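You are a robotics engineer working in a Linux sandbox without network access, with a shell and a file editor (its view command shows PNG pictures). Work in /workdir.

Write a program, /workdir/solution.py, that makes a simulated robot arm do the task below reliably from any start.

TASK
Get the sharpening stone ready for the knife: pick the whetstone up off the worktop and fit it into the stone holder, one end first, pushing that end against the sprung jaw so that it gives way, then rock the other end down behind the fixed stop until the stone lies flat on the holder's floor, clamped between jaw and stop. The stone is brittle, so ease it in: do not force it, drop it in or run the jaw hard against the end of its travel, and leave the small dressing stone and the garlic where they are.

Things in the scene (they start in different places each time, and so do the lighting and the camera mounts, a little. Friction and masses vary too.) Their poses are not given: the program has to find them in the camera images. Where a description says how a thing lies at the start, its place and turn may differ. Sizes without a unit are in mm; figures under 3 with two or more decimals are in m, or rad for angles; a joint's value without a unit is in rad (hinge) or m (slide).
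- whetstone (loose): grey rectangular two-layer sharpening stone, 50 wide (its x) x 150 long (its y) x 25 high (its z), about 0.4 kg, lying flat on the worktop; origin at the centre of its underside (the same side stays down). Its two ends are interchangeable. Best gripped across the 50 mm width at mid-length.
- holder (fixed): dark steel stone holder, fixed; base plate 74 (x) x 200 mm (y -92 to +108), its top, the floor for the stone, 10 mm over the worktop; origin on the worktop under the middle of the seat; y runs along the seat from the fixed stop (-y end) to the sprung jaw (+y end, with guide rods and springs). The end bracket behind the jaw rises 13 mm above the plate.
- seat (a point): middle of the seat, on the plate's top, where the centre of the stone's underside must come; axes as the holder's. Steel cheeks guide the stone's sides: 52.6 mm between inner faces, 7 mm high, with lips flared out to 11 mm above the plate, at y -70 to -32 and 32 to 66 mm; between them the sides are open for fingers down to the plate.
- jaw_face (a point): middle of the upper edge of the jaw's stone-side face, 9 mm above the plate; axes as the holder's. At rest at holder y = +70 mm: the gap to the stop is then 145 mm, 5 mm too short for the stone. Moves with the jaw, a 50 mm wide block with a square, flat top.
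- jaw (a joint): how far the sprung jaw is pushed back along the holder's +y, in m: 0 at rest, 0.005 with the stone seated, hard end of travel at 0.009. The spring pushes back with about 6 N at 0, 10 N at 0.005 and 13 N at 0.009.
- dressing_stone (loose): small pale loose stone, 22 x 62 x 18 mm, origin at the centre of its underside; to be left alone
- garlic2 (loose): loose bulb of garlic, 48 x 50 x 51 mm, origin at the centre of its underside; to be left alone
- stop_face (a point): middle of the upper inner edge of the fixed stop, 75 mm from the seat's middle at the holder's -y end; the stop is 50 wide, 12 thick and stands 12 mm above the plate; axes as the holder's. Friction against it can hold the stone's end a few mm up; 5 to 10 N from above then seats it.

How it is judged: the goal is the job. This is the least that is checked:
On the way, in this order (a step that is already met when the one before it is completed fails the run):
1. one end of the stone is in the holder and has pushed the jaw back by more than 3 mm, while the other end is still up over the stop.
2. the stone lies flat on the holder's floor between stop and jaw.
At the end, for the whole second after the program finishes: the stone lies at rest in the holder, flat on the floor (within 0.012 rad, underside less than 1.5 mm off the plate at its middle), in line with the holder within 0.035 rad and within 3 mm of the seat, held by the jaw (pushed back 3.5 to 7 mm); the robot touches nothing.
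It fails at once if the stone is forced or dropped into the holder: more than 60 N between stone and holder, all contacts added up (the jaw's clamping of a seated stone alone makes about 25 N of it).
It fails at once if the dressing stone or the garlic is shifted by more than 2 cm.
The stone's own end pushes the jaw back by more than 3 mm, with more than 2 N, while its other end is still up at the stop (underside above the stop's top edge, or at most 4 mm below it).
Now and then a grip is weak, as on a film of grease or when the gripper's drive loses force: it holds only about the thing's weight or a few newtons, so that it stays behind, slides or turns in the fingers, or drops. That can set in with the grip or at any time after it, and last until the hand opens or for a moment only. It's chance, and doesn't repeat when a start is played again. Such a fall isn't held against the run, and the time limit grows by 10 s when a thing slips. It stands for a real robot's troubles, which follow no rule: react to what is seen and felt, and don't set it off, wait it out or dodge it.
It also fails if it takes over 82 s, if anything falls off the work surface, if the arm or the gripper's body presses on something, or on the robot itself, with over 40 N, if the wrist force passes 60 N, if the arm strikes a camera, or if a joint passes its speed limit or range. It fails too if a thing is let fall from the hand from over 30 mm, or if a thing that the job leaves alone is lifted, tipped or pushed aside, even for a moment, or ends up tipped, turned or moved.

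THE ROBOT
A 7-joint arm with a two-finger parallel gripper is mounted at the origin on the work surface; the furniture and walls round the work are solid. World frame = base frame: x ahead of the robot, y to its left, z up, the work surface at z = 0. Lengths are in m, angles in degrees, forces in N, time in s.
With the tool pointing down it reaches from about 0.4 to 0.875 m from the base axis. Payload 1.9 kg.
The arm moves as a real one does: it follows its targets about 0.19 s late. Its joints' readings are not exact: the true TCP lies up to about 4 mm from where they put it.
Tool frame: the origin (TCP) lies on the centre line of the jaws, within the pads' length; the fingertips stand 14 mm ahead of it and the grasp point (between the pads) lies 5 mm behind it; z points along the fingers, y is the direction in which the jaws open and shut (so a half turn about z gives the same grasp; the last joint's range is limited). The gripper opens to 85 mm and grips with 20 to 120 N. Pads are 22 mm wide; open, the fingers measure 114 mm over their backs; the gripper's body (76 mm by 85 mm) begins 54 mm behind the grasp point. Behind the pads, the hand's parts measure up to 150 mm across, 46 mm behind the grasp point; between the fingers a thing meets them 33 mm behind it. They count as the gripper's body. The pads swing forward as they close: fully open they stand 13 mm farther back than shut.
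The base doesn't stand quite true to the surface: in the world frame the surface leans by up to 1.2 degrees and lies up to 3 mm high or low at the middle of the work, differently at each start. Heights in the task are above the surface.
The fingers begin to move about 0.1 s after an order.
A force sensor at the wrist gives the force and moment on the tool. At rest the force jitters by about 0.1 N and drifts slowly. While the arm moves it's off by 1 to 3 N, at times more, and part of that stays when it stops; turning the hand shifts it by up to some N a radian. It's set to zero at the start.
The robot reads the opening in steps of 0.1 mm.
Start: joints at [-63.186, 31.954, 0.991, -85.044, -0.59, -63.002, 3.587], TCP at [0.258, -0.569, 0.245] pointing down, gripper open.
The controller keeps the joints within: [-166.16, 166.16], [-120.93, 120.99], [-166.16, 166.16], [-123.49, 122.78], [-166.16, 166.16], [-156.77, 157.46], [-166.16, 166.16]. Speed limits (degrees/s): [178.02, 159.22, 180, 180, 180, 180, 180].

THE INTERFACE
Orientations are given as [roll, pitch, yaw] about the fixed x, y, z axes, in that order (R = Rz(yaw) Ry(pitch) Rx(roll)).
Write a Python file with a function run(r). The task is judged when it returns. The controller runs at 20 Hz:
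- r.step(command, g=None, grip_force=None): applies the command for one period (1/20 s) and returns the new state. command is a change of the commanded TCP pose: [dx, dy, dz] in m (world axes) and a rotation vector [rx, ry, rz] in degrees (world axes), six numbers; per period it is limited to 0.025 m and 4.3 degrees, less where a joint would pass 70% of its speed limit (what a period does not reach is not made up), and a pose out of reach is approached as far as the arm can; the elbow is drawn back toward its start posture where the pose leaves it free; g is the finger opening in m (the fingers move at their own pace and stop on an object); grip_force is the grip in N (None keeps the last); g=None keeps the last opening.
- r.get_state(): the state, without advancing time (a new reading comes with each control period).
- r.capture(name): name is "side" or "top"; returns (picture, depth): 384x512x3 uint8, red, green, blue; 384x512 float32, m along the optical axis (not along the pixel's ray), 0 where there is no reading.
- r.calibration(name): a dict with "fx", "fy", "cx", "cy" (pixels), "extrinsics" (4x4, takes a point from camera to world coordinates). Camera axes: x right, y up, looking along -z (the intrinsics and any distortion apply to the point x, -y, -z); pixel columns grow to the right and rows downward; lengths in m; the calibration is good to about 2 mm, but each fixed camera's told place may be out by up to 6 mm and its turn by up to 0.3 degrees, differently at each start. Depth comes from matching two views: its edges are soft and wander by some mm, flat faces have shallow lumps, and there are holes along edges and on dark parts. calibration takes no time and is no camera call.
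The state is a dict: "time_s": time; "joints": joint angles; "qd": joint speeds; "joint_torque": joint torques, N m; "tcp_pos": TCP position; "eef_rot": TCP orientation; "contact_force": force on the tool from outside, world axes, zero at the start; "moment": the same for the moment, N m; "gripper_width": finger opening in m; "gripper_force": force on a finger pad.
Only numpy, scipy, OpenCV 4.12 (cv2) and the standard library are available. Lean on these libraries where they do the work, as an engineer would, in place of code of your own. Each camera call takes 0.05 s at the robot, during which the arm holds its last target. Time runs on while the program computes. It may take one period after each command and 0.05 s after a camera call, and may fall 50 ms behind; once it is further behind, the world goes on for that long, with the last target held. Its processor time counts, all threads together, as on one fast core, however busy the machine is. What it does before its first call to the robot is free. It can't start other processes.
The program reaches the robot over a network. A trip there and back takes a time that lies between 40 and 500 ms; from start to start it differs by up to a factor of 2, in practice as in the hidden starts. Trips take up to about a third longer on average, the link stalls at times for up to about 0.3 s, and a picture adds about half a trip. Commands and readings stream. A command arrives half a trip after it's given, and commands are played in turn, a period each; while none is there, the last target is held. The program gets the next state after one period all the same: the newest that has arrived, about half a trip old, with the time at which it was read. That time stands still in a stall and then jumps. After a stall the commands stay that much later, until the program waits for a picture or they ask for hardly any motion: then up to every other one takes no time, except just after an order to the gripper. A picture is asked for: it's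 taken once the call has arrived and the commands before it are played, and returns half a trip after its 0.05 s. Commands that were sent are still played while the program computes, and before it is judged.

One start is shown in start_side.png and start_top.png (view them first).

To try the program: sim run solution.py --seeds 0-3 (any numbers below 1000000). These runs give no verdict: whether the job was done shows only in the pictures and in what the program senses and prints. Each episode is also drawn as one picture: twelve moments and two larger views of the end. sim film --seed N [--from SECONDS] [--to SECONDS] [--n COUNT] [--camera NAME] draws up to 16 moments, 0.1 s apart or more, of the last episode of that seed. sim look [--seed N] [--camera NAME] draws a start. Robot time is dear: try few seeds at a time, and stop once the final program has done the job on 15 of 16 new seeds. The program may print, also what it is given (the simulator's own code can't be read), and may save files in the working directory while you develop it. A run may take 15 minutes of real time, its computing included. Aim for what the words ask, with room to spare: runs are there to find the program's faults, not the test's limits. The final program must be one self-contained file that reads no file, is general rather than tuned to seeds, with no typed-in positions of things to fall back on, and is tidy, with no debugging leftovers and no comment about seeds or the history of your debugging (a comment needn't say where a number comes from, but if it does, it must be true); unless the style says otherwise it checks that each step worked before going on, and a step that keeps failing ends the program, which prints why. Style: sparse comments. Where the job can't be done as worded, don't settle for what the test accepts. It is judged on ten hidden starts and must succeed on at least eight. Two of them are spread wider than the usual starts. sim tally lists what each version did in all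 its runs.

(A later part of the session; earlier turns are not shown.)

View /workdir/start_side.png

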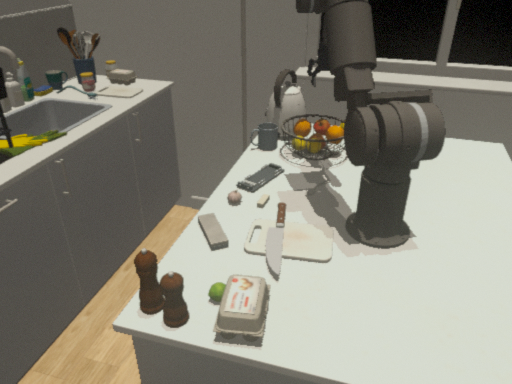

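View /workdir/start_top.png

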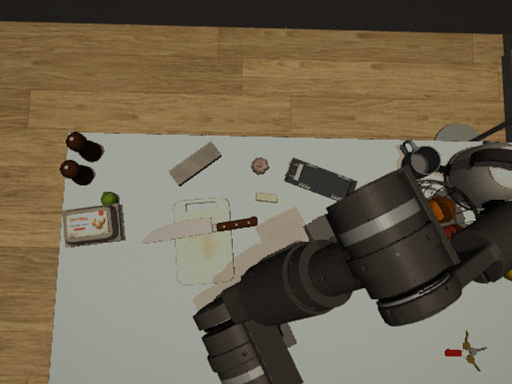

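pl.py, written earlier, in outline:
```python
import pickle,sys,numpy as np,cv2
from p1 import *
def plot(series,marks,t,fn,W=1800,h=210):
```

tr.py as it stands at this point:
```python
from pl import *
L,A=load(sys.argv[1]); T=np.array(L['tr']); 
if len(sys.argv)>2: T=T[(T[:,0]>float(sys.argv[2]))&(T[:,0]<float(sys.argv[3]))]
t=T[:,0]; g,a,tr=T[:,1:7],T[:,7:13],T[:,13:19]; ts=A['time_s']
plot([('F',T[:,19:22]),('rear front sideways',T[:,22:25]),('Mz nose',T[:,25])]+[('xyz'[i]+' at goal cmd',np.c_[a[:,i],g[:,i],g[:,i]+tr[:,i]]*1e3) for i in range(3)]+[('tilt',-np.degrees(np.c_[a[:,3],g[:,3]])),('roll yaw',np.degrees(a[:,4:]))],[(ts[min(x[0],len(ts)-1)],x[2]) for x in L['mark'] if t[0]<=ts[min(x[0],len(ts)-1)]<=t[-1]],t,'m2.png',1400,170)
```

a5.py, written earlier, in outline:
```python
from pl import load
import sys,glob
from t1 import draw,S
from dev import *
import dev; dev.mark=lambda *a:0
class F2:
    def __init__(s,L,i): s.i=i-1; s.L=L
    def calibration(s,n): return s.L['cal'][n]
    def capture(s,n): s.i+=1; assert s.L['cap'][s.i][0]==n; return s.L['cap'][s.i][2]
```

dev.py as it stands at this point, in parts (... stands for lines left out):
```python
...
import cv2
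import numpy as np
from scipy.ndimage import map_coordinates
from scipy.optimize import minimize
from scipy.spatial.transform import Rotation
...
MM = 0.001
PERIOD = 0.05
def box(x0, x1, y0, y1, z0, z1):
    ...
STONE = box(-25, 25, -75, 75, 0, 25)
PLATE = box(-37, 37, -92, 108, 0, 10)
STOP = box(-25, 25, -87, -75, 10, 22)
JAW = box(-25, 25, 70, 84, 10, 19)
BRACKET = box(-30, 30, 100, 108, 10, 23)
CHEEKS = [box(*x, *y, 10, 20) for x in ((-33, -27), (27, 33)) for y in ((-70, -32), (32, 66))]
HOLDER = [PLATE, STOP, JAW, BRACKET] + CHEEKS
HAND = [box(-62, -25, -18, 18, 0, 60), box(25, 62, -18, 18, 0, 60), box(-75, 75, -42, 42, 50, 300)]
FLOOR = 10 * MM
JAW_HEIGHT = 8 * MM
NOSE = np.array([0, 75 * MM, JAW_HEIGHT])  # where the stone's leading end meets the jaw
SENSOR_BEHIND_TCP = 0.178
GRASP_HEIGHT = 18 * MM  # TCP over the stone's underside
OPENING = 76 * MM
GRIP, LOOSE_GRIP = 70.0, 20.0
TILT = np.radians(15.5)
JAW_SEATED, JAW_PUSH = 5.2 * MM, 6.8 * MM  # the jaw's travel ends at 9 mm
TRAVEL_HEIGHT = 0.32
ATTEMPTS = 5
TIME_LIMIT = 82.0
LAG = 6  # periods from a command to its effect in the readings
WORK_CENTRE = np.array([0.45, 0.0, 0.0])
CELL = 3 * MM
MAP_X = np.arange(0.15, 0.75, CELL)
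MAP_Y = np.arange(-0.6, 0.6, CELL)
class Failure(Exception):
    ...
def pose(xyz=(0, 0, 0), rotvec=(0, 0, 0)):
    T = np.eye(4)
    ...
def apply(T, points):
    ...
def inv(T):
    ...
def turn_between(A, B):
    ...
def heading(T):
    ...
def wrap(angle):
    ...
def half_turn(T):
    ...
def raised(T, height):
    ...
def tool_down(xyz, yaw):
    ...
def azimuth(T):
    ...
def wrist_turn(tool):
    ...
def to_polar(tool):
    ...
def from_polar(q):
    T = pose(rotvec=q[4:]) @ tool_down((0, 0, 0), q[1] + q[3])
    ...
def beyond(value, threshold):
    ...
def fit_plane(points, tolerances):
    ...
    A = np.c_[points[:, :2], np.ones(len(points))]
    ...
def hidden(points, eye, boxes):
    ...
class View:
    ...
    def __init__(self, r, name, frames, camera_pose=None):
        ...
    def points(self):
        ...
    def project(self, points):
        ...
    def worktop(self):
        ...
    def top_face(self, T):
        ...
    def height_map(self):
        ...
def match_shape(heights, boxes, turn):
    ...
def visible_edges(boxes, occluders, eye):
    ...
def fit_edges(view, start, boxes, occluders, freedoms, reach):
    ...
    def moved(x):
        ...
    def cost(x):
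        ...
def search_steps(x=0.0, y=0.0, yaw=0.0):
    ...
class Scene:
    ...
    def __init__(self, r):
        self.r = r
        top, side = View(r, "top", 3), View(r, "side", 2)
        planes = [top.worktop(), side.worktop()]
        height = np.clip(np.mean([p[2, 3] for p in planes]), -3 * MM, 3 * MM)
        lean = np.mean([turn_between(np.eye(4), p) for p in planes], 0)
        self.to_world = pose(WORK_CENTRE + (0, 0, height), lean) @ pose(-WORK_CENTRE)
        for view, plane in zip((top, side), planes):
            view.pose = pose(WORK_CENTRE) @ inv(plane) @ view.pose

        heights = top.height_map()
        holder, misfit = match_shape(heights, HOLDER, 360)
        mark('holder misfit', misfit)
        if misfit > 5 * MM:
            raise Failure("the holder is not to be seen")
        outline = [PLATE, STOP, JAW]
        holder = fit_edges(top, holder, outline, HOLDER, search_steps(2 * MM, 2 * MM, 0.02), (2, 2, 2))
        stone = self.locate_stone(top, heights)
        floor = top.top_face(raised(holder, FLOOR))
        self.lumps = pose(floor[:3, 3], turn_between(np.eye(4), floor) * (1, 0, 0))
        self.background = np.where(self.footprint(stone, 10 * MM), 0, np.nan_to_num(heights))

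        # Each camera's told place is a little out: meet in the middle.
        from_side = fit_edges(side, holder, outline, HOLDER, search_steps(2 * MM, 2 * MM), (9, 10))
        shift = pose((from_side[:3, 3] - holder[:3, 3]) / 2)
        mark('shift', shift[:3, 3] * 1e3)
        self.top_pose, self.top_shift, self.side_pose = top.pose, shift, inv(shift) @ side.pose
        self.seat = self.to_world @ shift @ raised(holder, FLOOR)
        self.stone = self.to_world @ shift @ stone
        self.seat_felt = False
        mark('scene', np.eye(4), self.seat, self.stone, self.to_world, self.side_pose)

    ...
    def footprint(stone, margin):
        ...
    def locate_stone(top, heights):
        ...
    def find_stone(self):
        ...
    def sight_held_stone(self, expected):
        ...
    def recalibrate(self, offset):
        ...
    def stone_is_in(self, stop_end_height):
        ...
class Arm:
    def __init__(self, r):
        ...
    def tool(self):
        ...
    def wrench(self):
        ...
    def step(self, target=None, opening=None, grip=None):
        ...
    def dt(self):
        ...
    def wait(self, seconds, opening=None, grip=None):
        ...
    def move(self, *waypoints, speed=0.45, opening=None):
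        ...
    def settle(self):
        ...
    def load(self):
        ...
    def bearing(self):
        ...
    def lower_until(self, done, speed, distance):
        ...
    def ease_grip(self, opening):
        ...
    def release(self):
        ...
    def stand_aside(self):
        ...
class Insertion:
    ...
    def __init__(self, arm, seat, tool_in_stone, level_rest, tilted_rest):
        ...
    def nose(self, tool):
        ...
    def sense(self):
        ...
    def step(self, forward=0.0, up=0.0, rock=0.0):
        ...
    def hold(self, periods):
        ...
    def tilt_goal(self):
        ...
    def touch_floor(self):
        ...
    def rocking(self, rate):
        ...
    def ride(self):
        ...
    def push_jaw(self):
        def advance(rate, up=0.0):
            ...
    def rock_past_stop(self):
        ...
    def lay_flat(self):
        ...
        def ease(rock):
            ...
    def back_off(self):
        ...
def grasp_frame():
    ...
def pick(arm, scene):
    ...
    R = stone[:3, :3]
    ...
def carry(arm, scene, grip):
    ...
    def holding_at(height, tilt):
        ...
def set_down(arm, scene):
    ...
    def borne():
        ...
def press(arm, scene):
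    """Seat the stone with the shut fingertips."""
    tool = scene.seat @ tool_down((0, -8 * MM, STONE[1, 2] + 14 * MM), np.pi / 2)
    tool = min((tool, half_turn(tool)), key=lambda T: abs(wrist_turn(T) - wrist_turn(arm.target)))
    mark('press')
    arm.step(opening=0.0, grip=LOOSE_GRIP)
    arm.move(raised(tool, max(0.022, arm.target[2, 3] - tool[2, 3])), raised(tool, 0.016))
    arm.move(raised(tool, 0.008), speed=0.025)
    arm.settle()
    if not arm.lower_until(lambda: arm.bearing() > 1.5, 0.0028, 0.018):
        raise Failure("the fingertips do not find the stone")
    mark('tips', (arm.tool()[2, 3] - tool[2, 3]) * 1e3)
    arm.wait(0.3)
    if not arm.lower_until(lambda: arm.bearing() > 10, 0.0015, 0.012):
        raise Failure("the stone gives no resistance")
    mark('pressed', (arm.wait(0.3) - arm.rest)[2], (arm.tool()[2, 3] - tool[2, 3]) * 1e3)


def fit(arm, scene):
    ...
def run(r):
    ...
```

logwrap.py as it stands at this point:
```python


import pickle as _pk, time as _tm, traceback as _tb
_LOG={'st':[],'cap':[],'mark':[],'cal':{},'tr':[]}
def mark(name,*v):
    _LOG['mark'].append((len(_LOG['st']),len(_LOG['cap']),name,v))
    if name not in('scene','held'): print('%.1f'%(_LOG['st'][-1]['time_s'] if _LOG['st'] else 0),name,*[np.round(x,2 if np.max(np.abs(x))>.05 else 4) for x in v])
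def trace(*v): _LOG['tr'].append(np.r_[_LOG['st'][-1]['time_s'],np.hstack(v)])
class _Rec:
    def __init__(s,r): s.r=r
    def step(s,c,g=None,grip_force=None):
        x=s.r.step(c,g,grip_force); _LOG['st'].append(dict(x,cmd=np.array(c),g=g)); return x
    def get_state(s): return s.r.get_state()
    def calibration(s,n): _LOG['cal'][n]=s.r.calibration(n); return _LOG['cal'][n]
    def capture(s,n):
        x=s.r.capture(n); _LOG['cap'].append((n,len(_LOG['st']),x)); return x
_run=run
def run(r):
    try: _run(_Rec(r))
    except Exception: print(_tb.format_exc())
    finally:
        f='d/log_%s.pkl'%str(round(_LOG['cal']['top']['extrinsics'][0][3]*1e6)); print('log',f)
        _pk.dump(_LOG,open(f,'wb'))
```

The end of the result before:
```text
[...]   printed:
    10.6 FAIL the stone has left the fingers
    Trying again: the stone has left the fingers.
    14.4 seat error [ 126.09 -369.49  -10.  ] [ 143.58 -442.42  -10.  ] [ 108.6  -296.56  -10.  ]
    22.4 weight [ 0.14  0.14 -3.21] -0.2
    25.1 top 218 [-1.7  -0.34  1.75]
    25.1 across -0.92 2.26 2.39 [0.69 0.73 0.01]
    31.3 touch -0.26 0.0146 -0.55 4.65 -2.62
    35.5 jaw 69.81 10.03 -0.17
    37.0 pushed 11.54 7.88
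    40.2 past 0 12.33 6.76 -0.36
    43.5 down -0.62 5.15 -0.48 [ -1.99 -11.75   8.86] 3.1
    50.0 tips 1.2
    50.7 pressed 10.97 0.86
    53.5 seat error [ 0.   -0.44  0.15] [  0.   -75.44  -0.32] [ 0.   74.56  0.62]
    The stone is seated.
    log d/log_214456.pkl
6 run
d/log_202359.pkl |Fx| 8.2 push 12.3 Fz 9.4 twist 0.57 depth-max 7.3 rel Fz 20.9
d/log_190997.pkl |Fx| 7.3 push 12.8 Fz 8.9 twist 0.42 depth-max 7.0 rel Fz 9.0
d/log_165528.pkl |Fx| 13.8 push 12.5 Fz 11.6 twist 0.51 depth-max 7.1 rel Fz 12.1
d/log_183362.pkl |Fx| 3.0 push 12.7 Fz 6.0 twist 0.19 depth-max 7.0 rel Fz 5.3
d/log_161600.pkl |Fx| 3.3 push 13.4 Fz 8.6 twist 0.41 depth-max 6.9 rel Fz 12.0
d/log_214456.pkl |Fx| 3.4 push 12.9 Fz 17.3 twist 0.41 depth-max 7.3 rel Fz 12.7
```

```bash
cd /workdir; python3 - <<'E'
s=open('dev.py').read()
s=s.replace("arm.bearing() > 1.5, 0.0028,","arm.bearing() > 1.5, 0.0026,").replace("arm.bearing() > 10, 0.0015, 0.012","arm.bearing() > 9, 0.0008, 0.007")
open('dev.py','w').write(s)
w=open('logwrap.py').read()
w=w.replace("        x=s.r.step(c,g,grip_force);","""        if FAULT and not _LOG.get('over'):
            m=[k[0] for k in _LOG['mark'] if k[2]==FAULT[0]]
            n=len(_LOG['st'])-m[0]-FAULT[1] if m else -1
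            if n>=0:
                if g is not None and g>FAULT[2]: _LOG['over']=1
                elif n>=FAULT[3]: _LOG['over']=1; g=0.0
                else: g=FAULT[2]
        x=s.r.step(c,g,grip_force);""")
open('logwrap.py','w').write(w)
E
cat > go.sh <<'E'
(cat dev.py logwrap.py; echo "FAULT=${2:-None}") > x.py; sim run x.py --seeds $1 | grep -v -e 'holder misfit' -e ' close$' -e ' carry$' -e ' insert$'  -e ' lift ' -e ' press$' -e 'release$' -e '^    [01]\.[0-9] ' -e '^[0-9]* run'
E
sh go.sh 14 "('top',0,.05,9999)"; sh go.sh 15 "('jaw',15,.05,9999)"; sh go.sh 16 "('top',4,.056,8)"; sh go.sh 17 "('pushed',15,.05,8)"
```

```text
seed 14: ran (86.32 s, 1.8 s of it while the program computed)
  peaks (forces smoothed over 0.04 s; joint_speed as a share of its limit): {'wrist_N': 17.22, 'joint_speed': 0.34}
  printed:
    8.8 FAIL the stone has left the fingers
    Trying again: the stone has left the fingers.
    13.1 stone misfit 0.0034
    13.1 face 24.45 0.36 1.42
    13.1 seat error [-137.82 -454.74  -10.  ] [-205.55 -486.95  -10.  ] [ -70.09 -422.52  -10.  ]
    20.3 FAIL the stone has left the fingers
    Trying again: the stone has left the fingers.
    24.8 stone misfit 0.0034
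    24.8 face 24.35 -0.12 1.36
    24.8 seat error [-138.88 -451.66  -10.  ] [-206.88 -483.29  -10.  ] [ -70.87 -420.03  -10.  ]
    32.9 weight [-0.2  -0.04 -4.46] 3.98
    35.8 top 180 [-0.8   0.41  1.32]
    35.8 across 1.33 2.29 0.59 [ 0.97  0.25 -0.  ]
    40.4 touch 5.3 0.028 0.7 0.46 0.015
    43.3 touch -4.91 -0.44 -1.33 1.81 -1.55
    45.1 jaw 67.24 13.78 2.2
    46.7 pushed 3.26 11.42
    46.7 FAIL the stone slides in the fingers instead of pushing the jaw
    46.8 set down
    Trying again: the stone slides in the fingers instead of pushing the jaw.
    51.0 stone misfit 0.004
    51.0 face 42.38 -4.2 0.1
    51.0 seat error [ 0.   -6.51  6.28] [  0.   -81.25  12.55] [0.000e+00 6.823e+01 1.000e-02]
    58.5 weight [ 0.13  0.39 -4.14] 0.95
    60.0 top 197 [1.41 2.21 3.25]
    60.0 across 2.77 2.73 0.69 [ 0.97  0.25 -0.  ]
    66.0 touch 0.07 0.0196 -0.75 4.64 -1.34
    68.7 jaw 68.45 12.24 -0.0037
    70.2 pushed 11.16 9.99
    74.2 past 0 11.9 6.99 -0.21
    77.3 down -0.44 5.2 -0.24 [-2.56 -9.45  8.95] 3.89
    83.8 tips 1.61
    84.4 pressed 9.53 1.25
    The stone is pressed home; no time is left for a last look.
    log d/log_162397.pkl
seed 14 drawn, picture: /workdir/pics/film_26_14.png
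seed 15: ran (90.92 s, 1.48 s of it while the program computed)
  peaks (forces smoothed over 0.04 s; joint_speed as a share of its limit): {'wrist_N': 20.5, 'joint_speed': 0.47}
  printed:
    12.5 weight [-0.01 -0.02 -3.36] -3.72
    17.2 top 108 [-8.21 -5.1  -2.06]
    17.2 across -2.18 -1.38 -0.55 [ 0.93  0.37 -0.01]
    24.9 FAIL the holder's floor is not felt
    24.9 set down
    Trying again: the holder's floor is not felt.
    30.9 stone misfit 0.0034
    30.9 face 40.54 5.43 1.58
    30.9 seat error [ 0.   -6.78  6.34] [  0.   -81.55  12.16] [ 0.   68.    0.52]
    39.0 weight [-0.07  0.06 -3.57] 4.88
    40.5 top 114 [-6.09 -4.63 -2.62]
    40.5 across -0.87 -1.77 -0.71 [ 0.93  0.37 -0.01]
    43.9 touch 10.64 -0.25 -2.53 1.38 -2.76
    46.0 touch 4.44 -1.8 0.31 5.01 4.81
    48.8 jaw 67.6 12.09 -0.59
    49.9 pushed -0.2 10.33
    49.9 FAIL the stone slides in the fingers instead of pushing the jaw
    49.9 set down
    Trying again: the stone slides in the fingers instead of pushing the jaw.
    54.5 stone misfit 0.0037
    54.5 face 40.86 5.41 1.6
    54.5 seat error [ 0.   -6.66  6.65] [  0.   -81.44  12.43] [ 0.   68.12  0.86]
    62.3 weight [-0.09  0.54 -3.37] 3.15
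    63.8 top 122 [-5.83 -4.44 -2.3 ]
    63.8 across -0.16 -2.59 -1.04 [ 0.93  0.37 -0.01]
    68.6 touch 4.86 0.09 -0.1 4.68 3.77
    71.5 jaw 69.18 11.85 0.64
    73.0 pushed 11.4 9.56
    77.1 past 0 12.1 7.04 -0.89
    80.8 down -0.84 4.99 -0.61 [ -1.52 -11.23  -0.03] 1.94
    88.4 tips -0.4
    89.1 pressed 11.18 -0.79
    The stone is pressed home; no time is left for a last look.
    log d/log_173728.pkl
seed 15 drawn, picture: /workdir/pics/film_27_15.png
seed 16: ran (62.01 s, 1.5 s of it while the program computed)
  peaks (forces smoothed over 0.04 s; joint_speed as a share of its limit): {'wrist_N': 18.1, 'joint_speed': 0.35}
  printed:
    10.1 weight [-0.18  0.16 -3.  ] -5.36
    13.0 top 245 [-5.07 -3.02 -0.17]
    13.0 across 2.89 2.78 0.57 [0.98 0.2  0.01]
    14.5 FAIL the stone has left the fingers
    Trying again: the stone has left the fingers.
    18.3 stone misfit 0.0067
    18.3 face 45.72 -0.73 -0.51
    18.3 seat error [ 12.95 -17.05  11.77] [ 45.45 -84.64  12.41] [-19.56  50.54  11.13]
    25.7 weight [ 0.18  0.27 -3.38] -1.35
    27.8 top 227 [-0.68  0.26  1.36]
    27.8 across 2.55 2.82 0.56 [0.98 0.2  0.01]
    32.1 touch 7.42 0.59 4.87 4.23 7.79
    33.5 touch 5.59 1.38 0.46 0.76 -0.35
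    35.9 touch -0.07 4.11 6.89 8.91 3.2
    40.4 jaw 70.1 9.99 2.18
    41.7 pushed 12.27 8.09
    45.0 past 0 11.53 6.84 2.32
    47.9 down -0.23 4.82 2.27 [ -2.44 -10.99   7.67] 3.27
    55.1 tips 0.27
    56.9 pressed 9.44 -1.25
    59.7 stone misfit 0.0027
    59.7 face 33.91 -0.45 -2.17
    59.7 seat error [ 0.   -0.32  0.05] [ -0.   -75.32   0.29] [ 0.   74.68 -0.2 ]
    The stone is seated.
    log d/log_176674.pkl
seed 16 drawn, picture: /workdir/pics/film_28_16.png
seed 17: ran (74.38 s, 1.6 s of it while the program computed)
  peaks (forces smoothed over 0.04 s; joint_speed as a share of its limit): {'wrist_N': 16.31, 'joint_speed': 0.43}
  printed:
    11.8 weight [-0.26 -0.27 -3.97] -0.13
    15.4 top 130 [-1.64  0.45  2.6 ]
    15.4 across 0.56 -4.32 -0.85 [ 0.98  0.19 -0.01]
    21.8 touch -1.75 -0.28 -2.54 4.71 -0.28
    24.9 jaw 69.24 11.84 -0.93
    26.3 pushed 11.51 9.7
    27.3 FAIL the jaw has pushed the stone back in the fingers
    27.4 set down
    Trying again: the jaw has pushed the stone back in the fingers.
    32.0 stone misfit 0.004
    32.0 face 41.88 -5.11 0.58
    32.0 seat error [  0.   -14.46   6.84] [  0.   -89.22  12.82] [-0.   60.31  0.86]
    40.1 weight [-0.16  0.39 -4.35] 1.45
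    41.8 top 123 [-1.13  0.77  2.95]
    41.8 across 4.25 0.19 0.0375 [ 0.98  0.2  -0.01]
    47.6 touch 0.59 0.1 -0.54 3.21 -1.31
    50.6 jaw 68.69 11.88 0.54
    52.0 pushed 11.41 9.69
    55.9 past 0 12.53 6.68 0.59
    59.7 down -0.61 5.05 0.64 [  0.08 -11.74   2.21] 0.85
    68.3 tips -2.92
    68.9 pressed 9.61 -3.43
    72.2 stone misfit 0.0026
    72.2 face 34.87 -0.38 -0.68
    72.2 seat error [ 0.   -0.44  0.1 ] [ -0.   -75.44  -0.1 ] [ 0.   74.56  0.3 ]
    The stone is seated.
    log d/log_189755.pkl
seed 17 drawn, picture: /workdir/pics/film_29_17.png
```

```bash
cd /workdir; cat > b1.py <<'E'
from pl import *
np.set_printoptions(precision=1,suppress=True,linewidth=200)
for f in ['162397','214456','216350']:
    L,A=load(f'd/log_{f}.pkl')
    for x in L['mark']:
        if x[2]=='lift':
            s=np.s_[x[0]-2:x[0]+18]; print(f,'\n Fz',A['contact_force'][s,2],'\n gf',A['gripper_force'][s],'\n z ',A['tcp_pos'][s,2]*1e3)
E
python3 b1.py; python3 tr.py d/log_173728.pkl 65 82; cp m2.png m.png; python3 tr.py d/log_173728.pkl 41 50; sim film --seed 15 --from 54 --to 90 --n 16
```

View /workdir/m.png

View /workdir/m2.png

```text
162397 
 Fz [-1.2  2.1  2.7  2.9  2.7  1.2 -0.2 -1.6 -3.4 -3.4 -3.1 -2.1  0.   0.7 -0.1  0.2  0.5  0.6  0.6  0.1] 
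 gf [21.  21.3 21.4 21.4 21.4 21.2 20.9 21.  21.1 21.1 21.1 21.   0.   0.   0.   0.   0.   0.   0.   0. ] 
 z  [19.  18.9 18.8 18.8 18.8 18.8 18.9 19.  19.5 22.2 26.1 33.7 38.9 48.7 57.1 66.5 72.9 80.8 86.  89.5]
162397 
 Fz [ 1.9  1.5 -0.6 -0.6 -0.6 -0.7 -0.5 -1.4 -0.8 -1.5 -1.  -0.9 -0.9 -0.9 -0.9 -0.9 -0.9  0.2  1.1  0.5] 
 gf [21.9 21.9 18.8 13.1 12.6 12.5 12.4 12.3 11.8 10.7  8.2  5.4  0.   0.   0.   0.   0.   0.   0.   0. ] 
 z  [18.9 18.9 18.9 18.9 18.9 18.9 18.9 19.  19.8 22.6 28.9 36.1 42.8 42.8 42.8 42.8 42.8 80.7 84.2 86. ]
162397 
 Fz [17.  17.3 17.  17.2 17.1 17.3 17.1  6.2 -5.5 -5.7 -5.5 -5.4 -5.3 -3.8 -4.1 -4.1 -4.5 -3.7 -2.8 -3.2] 
 gf [20.3 20.3 20.3 20.3 20.3 20.3 20.3 19.5 21.8 21.8 21.8 21.8 21.8 21.8 21.8 21.8 21.9 21.9 80.4 80.4] 
 z  [18.9 18.9 18.9 18.9 18.9 18.9 18.9 19.  19.7 22.2 27.1 35.4 43.3 50.2 59.8 65.1 74.8 79.  86.3 90.1]
162397 
 Fz [10.4 10.4 10.2 10.2 10.2 10.2 10.2 -5.4 -4.8 -6.5 -5.  -3.8 -4.  -4.2 -3.5 -3.8 -3.6 -3.2 -3.3 -3.8] 
 gf [20.4 20.4 20.4 20.4 20.4 20.4 20.4 21.7 21.7 22.1 22.5 22.5 22.5 22.5 22.5 22.5 80.4 80.4 80.4 80.4] 
 z  [31.5 31.5 31.5 31.5 31.5 31.5 31.5 31.7 32.9 36.3 42.6 49.5 55.9 63.9 71.6 78.7 84.7 89.7 92.2 93.2]
214456 
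 Fz [ 7.4  0.7  1.7  2.   2.2  2.3  1.8  0.2 -0.1 -1.2 -1.5 -2.2 -1.4 -0.1  0.1  0.   0.1  0.2 -0.6 -0.4] 
 gf [20.1 20.6 21.6 21.6 21.7 21.7 21.6 17.3 16.3 16.1 15.9 14.7 12.5  9.5  6.4  0.   0.   0.   0.   0. ] 
 z  [16.7 16.7 16.7 16.7 16.6 16.6 16.6 16.6 16.6 16.8 17.1 19.4 23.7 28.8 33.8 44.7 54.5 62.7 70.5 75.4]
214456 
 Fz [14.5 14.6 14.7 14.5 14.5 14.6 14.7 11.2 -5.  -5.3 -3.8 -4.6 -3.9 -4.4 -4.4 -4.4 -4.4 -4.4 -2.6 -2.6] 
 gf [20.6 20.6 20.6 20.6 20.6 20.6 20.6 20.3 21.7 21.7 21.7 21.7 21.7 21.7 21.7 21.7 21.7 21.7 21.7 21.7] 
 z  [16.7 16.7 16.7 16.7 16.7 16.7 16.7 16.8 17.  19.  24.  29.3 37.  41.  41.  41.  41.  41.  80.8 82.6]
216350 
 Fz [ 2.3  3.1  3.   6.4  4.5  4.2  4.3  4.2  3.8 -2.1 -2.3 -3.8 -4.  -3.7 -3.5 -0.9 -0.2 -0.2 -0.7 -0.5] 
 gf [20.8 21.4 21.4 21.8 21.6 21.5 21.5 21.5 21.5 21.1 21.2 21.3 21.3 21.3 21.2  0.   0.   0.   0.   0. ] 
 z  [15.1 15.1 15.1 15.1 15.1 15.1 15.1 15.1 15.1 15.1 15.3 15.5 17.3 21.5 28.  37.6 45.3 54.5 64.7 71.4]
216350 
 Fz [17.6 18.5 11.  13.3 11.6 11.1  3.1 -5.2 -5.7 -6.  -5.5 -6.4 -5.3 -5.4 -5.9 -3.6 -3.4 -4.5 -3.4 -4.2] 
 gf [22.5 22.6 21.8 22.  21.9 21.8 20.8 21.6 21.7 21.7 21.7 21.7 21.7 21.7 21.7 21.7 21.7 21.7 21.7 80.6] 
 z  [14.1 14.1 14.1 14.1 14.1 14.1 14.1 14.2 15.4 18.2 22.7 28.7 35.9 42.3 50.2 59.8 66.5 75.6 82.4 87. ]
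picture: /workdir/pics/part_0_15.png
```

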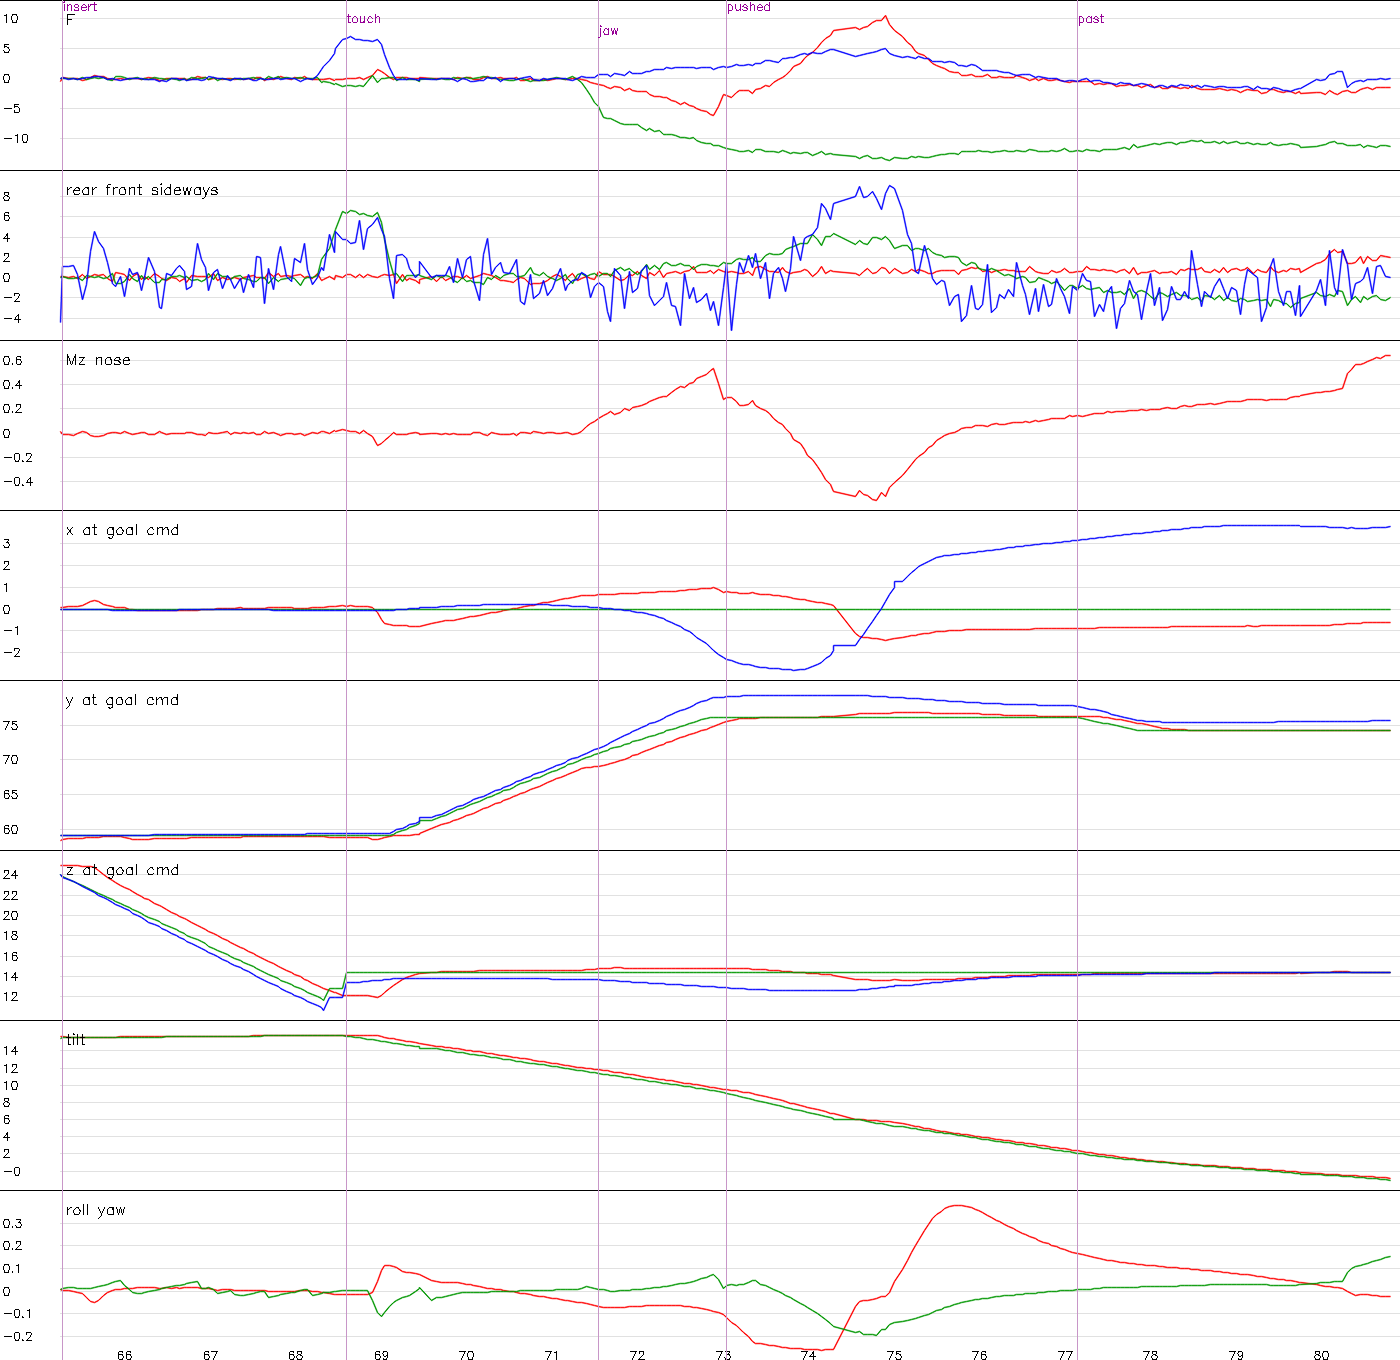

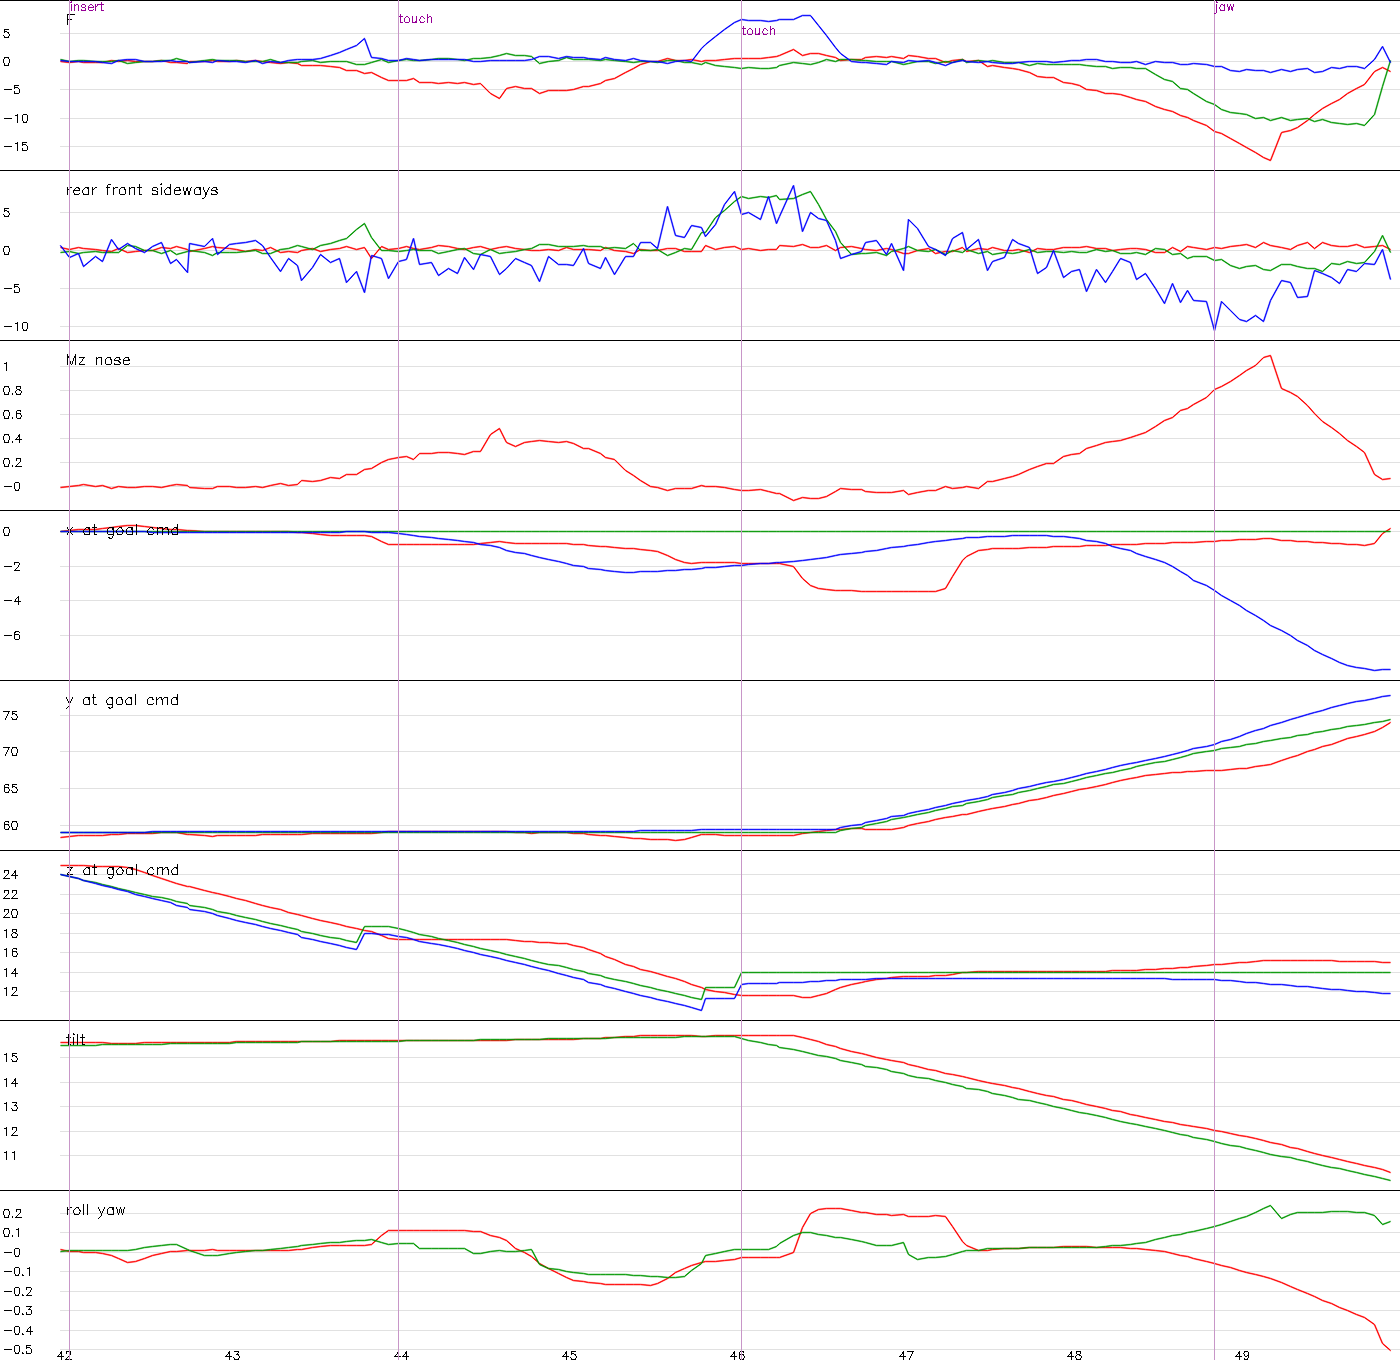

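```bash
cd /workdir; cat > b2.py <<'E'
from a5 import *
from scipy.optimize import least_squares
np.set_printoptions(precision=1,suppress=True,linewidth=200)
P=[];Z=[];Q=[]
for f in sorted(glob.glob('d/log*')):
    L,A=load(f)
    if 'tr' not in L or not L['tr']: continue
    m=[x for x in L['mark'] if x[2]=='scene'][0][3]
    top=View(F2(L,0),'top',3); top.pose=pose(WORK_CENTRE)@inv(top.worktop())@top.pose; H=top.height_map()
    st,e1=match_shape(H,[STONE],180); ho,e2=match_shape(H,HOLDER,360)
    _,e1b=match_shape(np.where(Scene.footprint(st,.01),0,H),[STONE],180)
    _,e2b=match_shape(np.where(Scene.footprint(ho@pose((0,.008,0)),.04),0,H),HOLDER,360)
    def cost(T):
        c=np.stack(np.meshgrid(MAP_X,MAP_Y,0,indexing='ij'),-1)[:,:,0]; l=apply(inv(T),c)[...,:2]; M=np.zeros(H.shape)
        for b in HOLDER: M[((l>b[0,:2])&(l<b[1,:2])).all(-1)]=b[1,2]
        M=cv2.GaussianBlur(M,(0,0),1); k=((l>PLATE[0,:2]-.012)&(l<PLATE[1,:2]+.012)).all(-1); return np.sqrt(np.mean((M-np.nan_to_num(H))[k]**2))
    ef=min(cost(half_turn(ho@pose((dx,.016+dy,0)))) for dx in(-.003,0,.003) for dy in (-.006,-.003,0,.003,.006))
    print(f[6:12],'holder',m[1][:2,3]*1e3,round(np.degrees(heading(m[1]))),'stone',m[2][:2,3]*1e3,round(np.degrees(heading(m[2]))),'misfit',np.array([e1,e1b,e2,e2b,ef])*1e3,'q4min',round(A['joints'][:,3].min()),'q7',round(abs(A['joints'][:,6]).max()),'q6',round(A['joints'][:,5].max()))
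    P.append(A['tcp_pos'][::10]);Z.append(Rotation.from_euler('xyz',A['eef_rot'][::10],degrees=True).as_matrix()[:,:,2]);Q.append(A['joints'][::10,3])
P,Z,Q=np.vstack(P),np.vstack(Z),np.radians(np.hstack(Q))
r=least_squares(lambda c:np.linalg.norm(P-c[0]*Z-[0,0,c[1]],axis=1)-(c[2]+c[3]*(Q+2.155)+c[4]*(Q+2.155)**2),[.3,.3,.4,.3,0]); print(r.x*1e3,r.fun.std()*1e3)
E
python3 b2.py
```

```text
161600 holder [431.4 251.4] -16 stone [ 434.5 -219.9] 165 misfit [2.9 8.  1.9 6.2 2.8] q4min -119 q7 99 q6 -22
162397 holder [434.  219.8] 9 stone [ 372.7 -247. ] 124 misfit [3.6 8.2 2.2 5.7 3.1] q4min -123 q7 81 q6 -18
165528 holder [ 457.2 -217.9] -15 stone [447.6 318.4] 48 misfit [3.7 8.3 1.8 6.1 2.9] q4min -113 q7 94 q6 -25
172881 holder [453.8 264.6] -14 stone [ 371.3 -237.6] 55 misfit [2.4 8.2 2.1 6.  3.1] q4min -123 q7 47 q6 -18
173728 holder [ 405.9 -209.3] -6 stone [401.1 335.2] 159 misfit [2.3 8.2 1.8 6.  3. ] q4min -119 q7 77 q6 -18
175529 holder [453.9 216.8] -19 stone [ 435.3 -266.2] 122 misfit [3.4 8.3 2.4 5.7 3.2] q4min -115 q7 62 q6 -25
176674 holder [458.  233.9] 14 stone [ 411.7 -256.5] 138 misfit [3.  8.2 1.8 6.1 3. ] q4min -119 q7 106 q6 -23
179860 holder [ 450.  -174.8] -18 stone [437.  185.3] 161 misfit [2.6 8.6 2.1 6.  3.1] q4min -118 q7 137 q6 -22
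183362 holder [ 476.5 -280.1] -5 stone [405.3 273.5] 0 misfit [4.  7.8 2.1 5.9 3.2] q4min -116 q7 131 q6 -25
187184 holder [454.7 245. ] 13 stone [ 467.5 -102.4] 29 misfit [3.2 8.3 2.3 5.7 3.3] q4min -120 q7 130 q6 -22
189755 holder [ 398.9 -280.4] 4 stone [438.  266.6] 118 misfit [2.6 8.5 2.3 6.3 3. ] q4min -118 q7 60 q6 -14
190997 holder [476.3 253. ] 17 stone [ 422.  -129.2] 6 misfit [2.9 7.9 2.3 5.9 3.1] q4min -123 q7 113 q6 -20
202359 holder [ 457.5 -183.3] -7 stone [439.2 186.3] 174 misfit [2.8 7.8 2.6 5.8 3.3] q4min -117 q7 125 q6 -23
206318 holder [ 429.6 -171.8] 13 stone [448.7 162.7] 9 misfit [2.8 8.4 2.5 5.9 3.6] q4min -121 q7 107 q6 -13
214456 holder [446.1 291.3] -20 stone [434.5 -98.8] 174 misfit [3.1 8.5 2.  6.  2.7] q4min -123 q7 106 q6 -20
216350 holder [ 437.1 -281.6] -13 stone [459.9 310.2] 117 misfit [3.  8.5 2.4 6.1 3.5] q4min -111 q7 83 q6 -24
220654 holder [452.1 222. ] -4 stone [ 423.3 -295.3] 91 misfit [2.9 8.3 2.2 6.1 3.1] q4min -116 q7 63 q6 -27
[221.4 252.1 423.6 405.6 -85.4] 11.166780997683723
```

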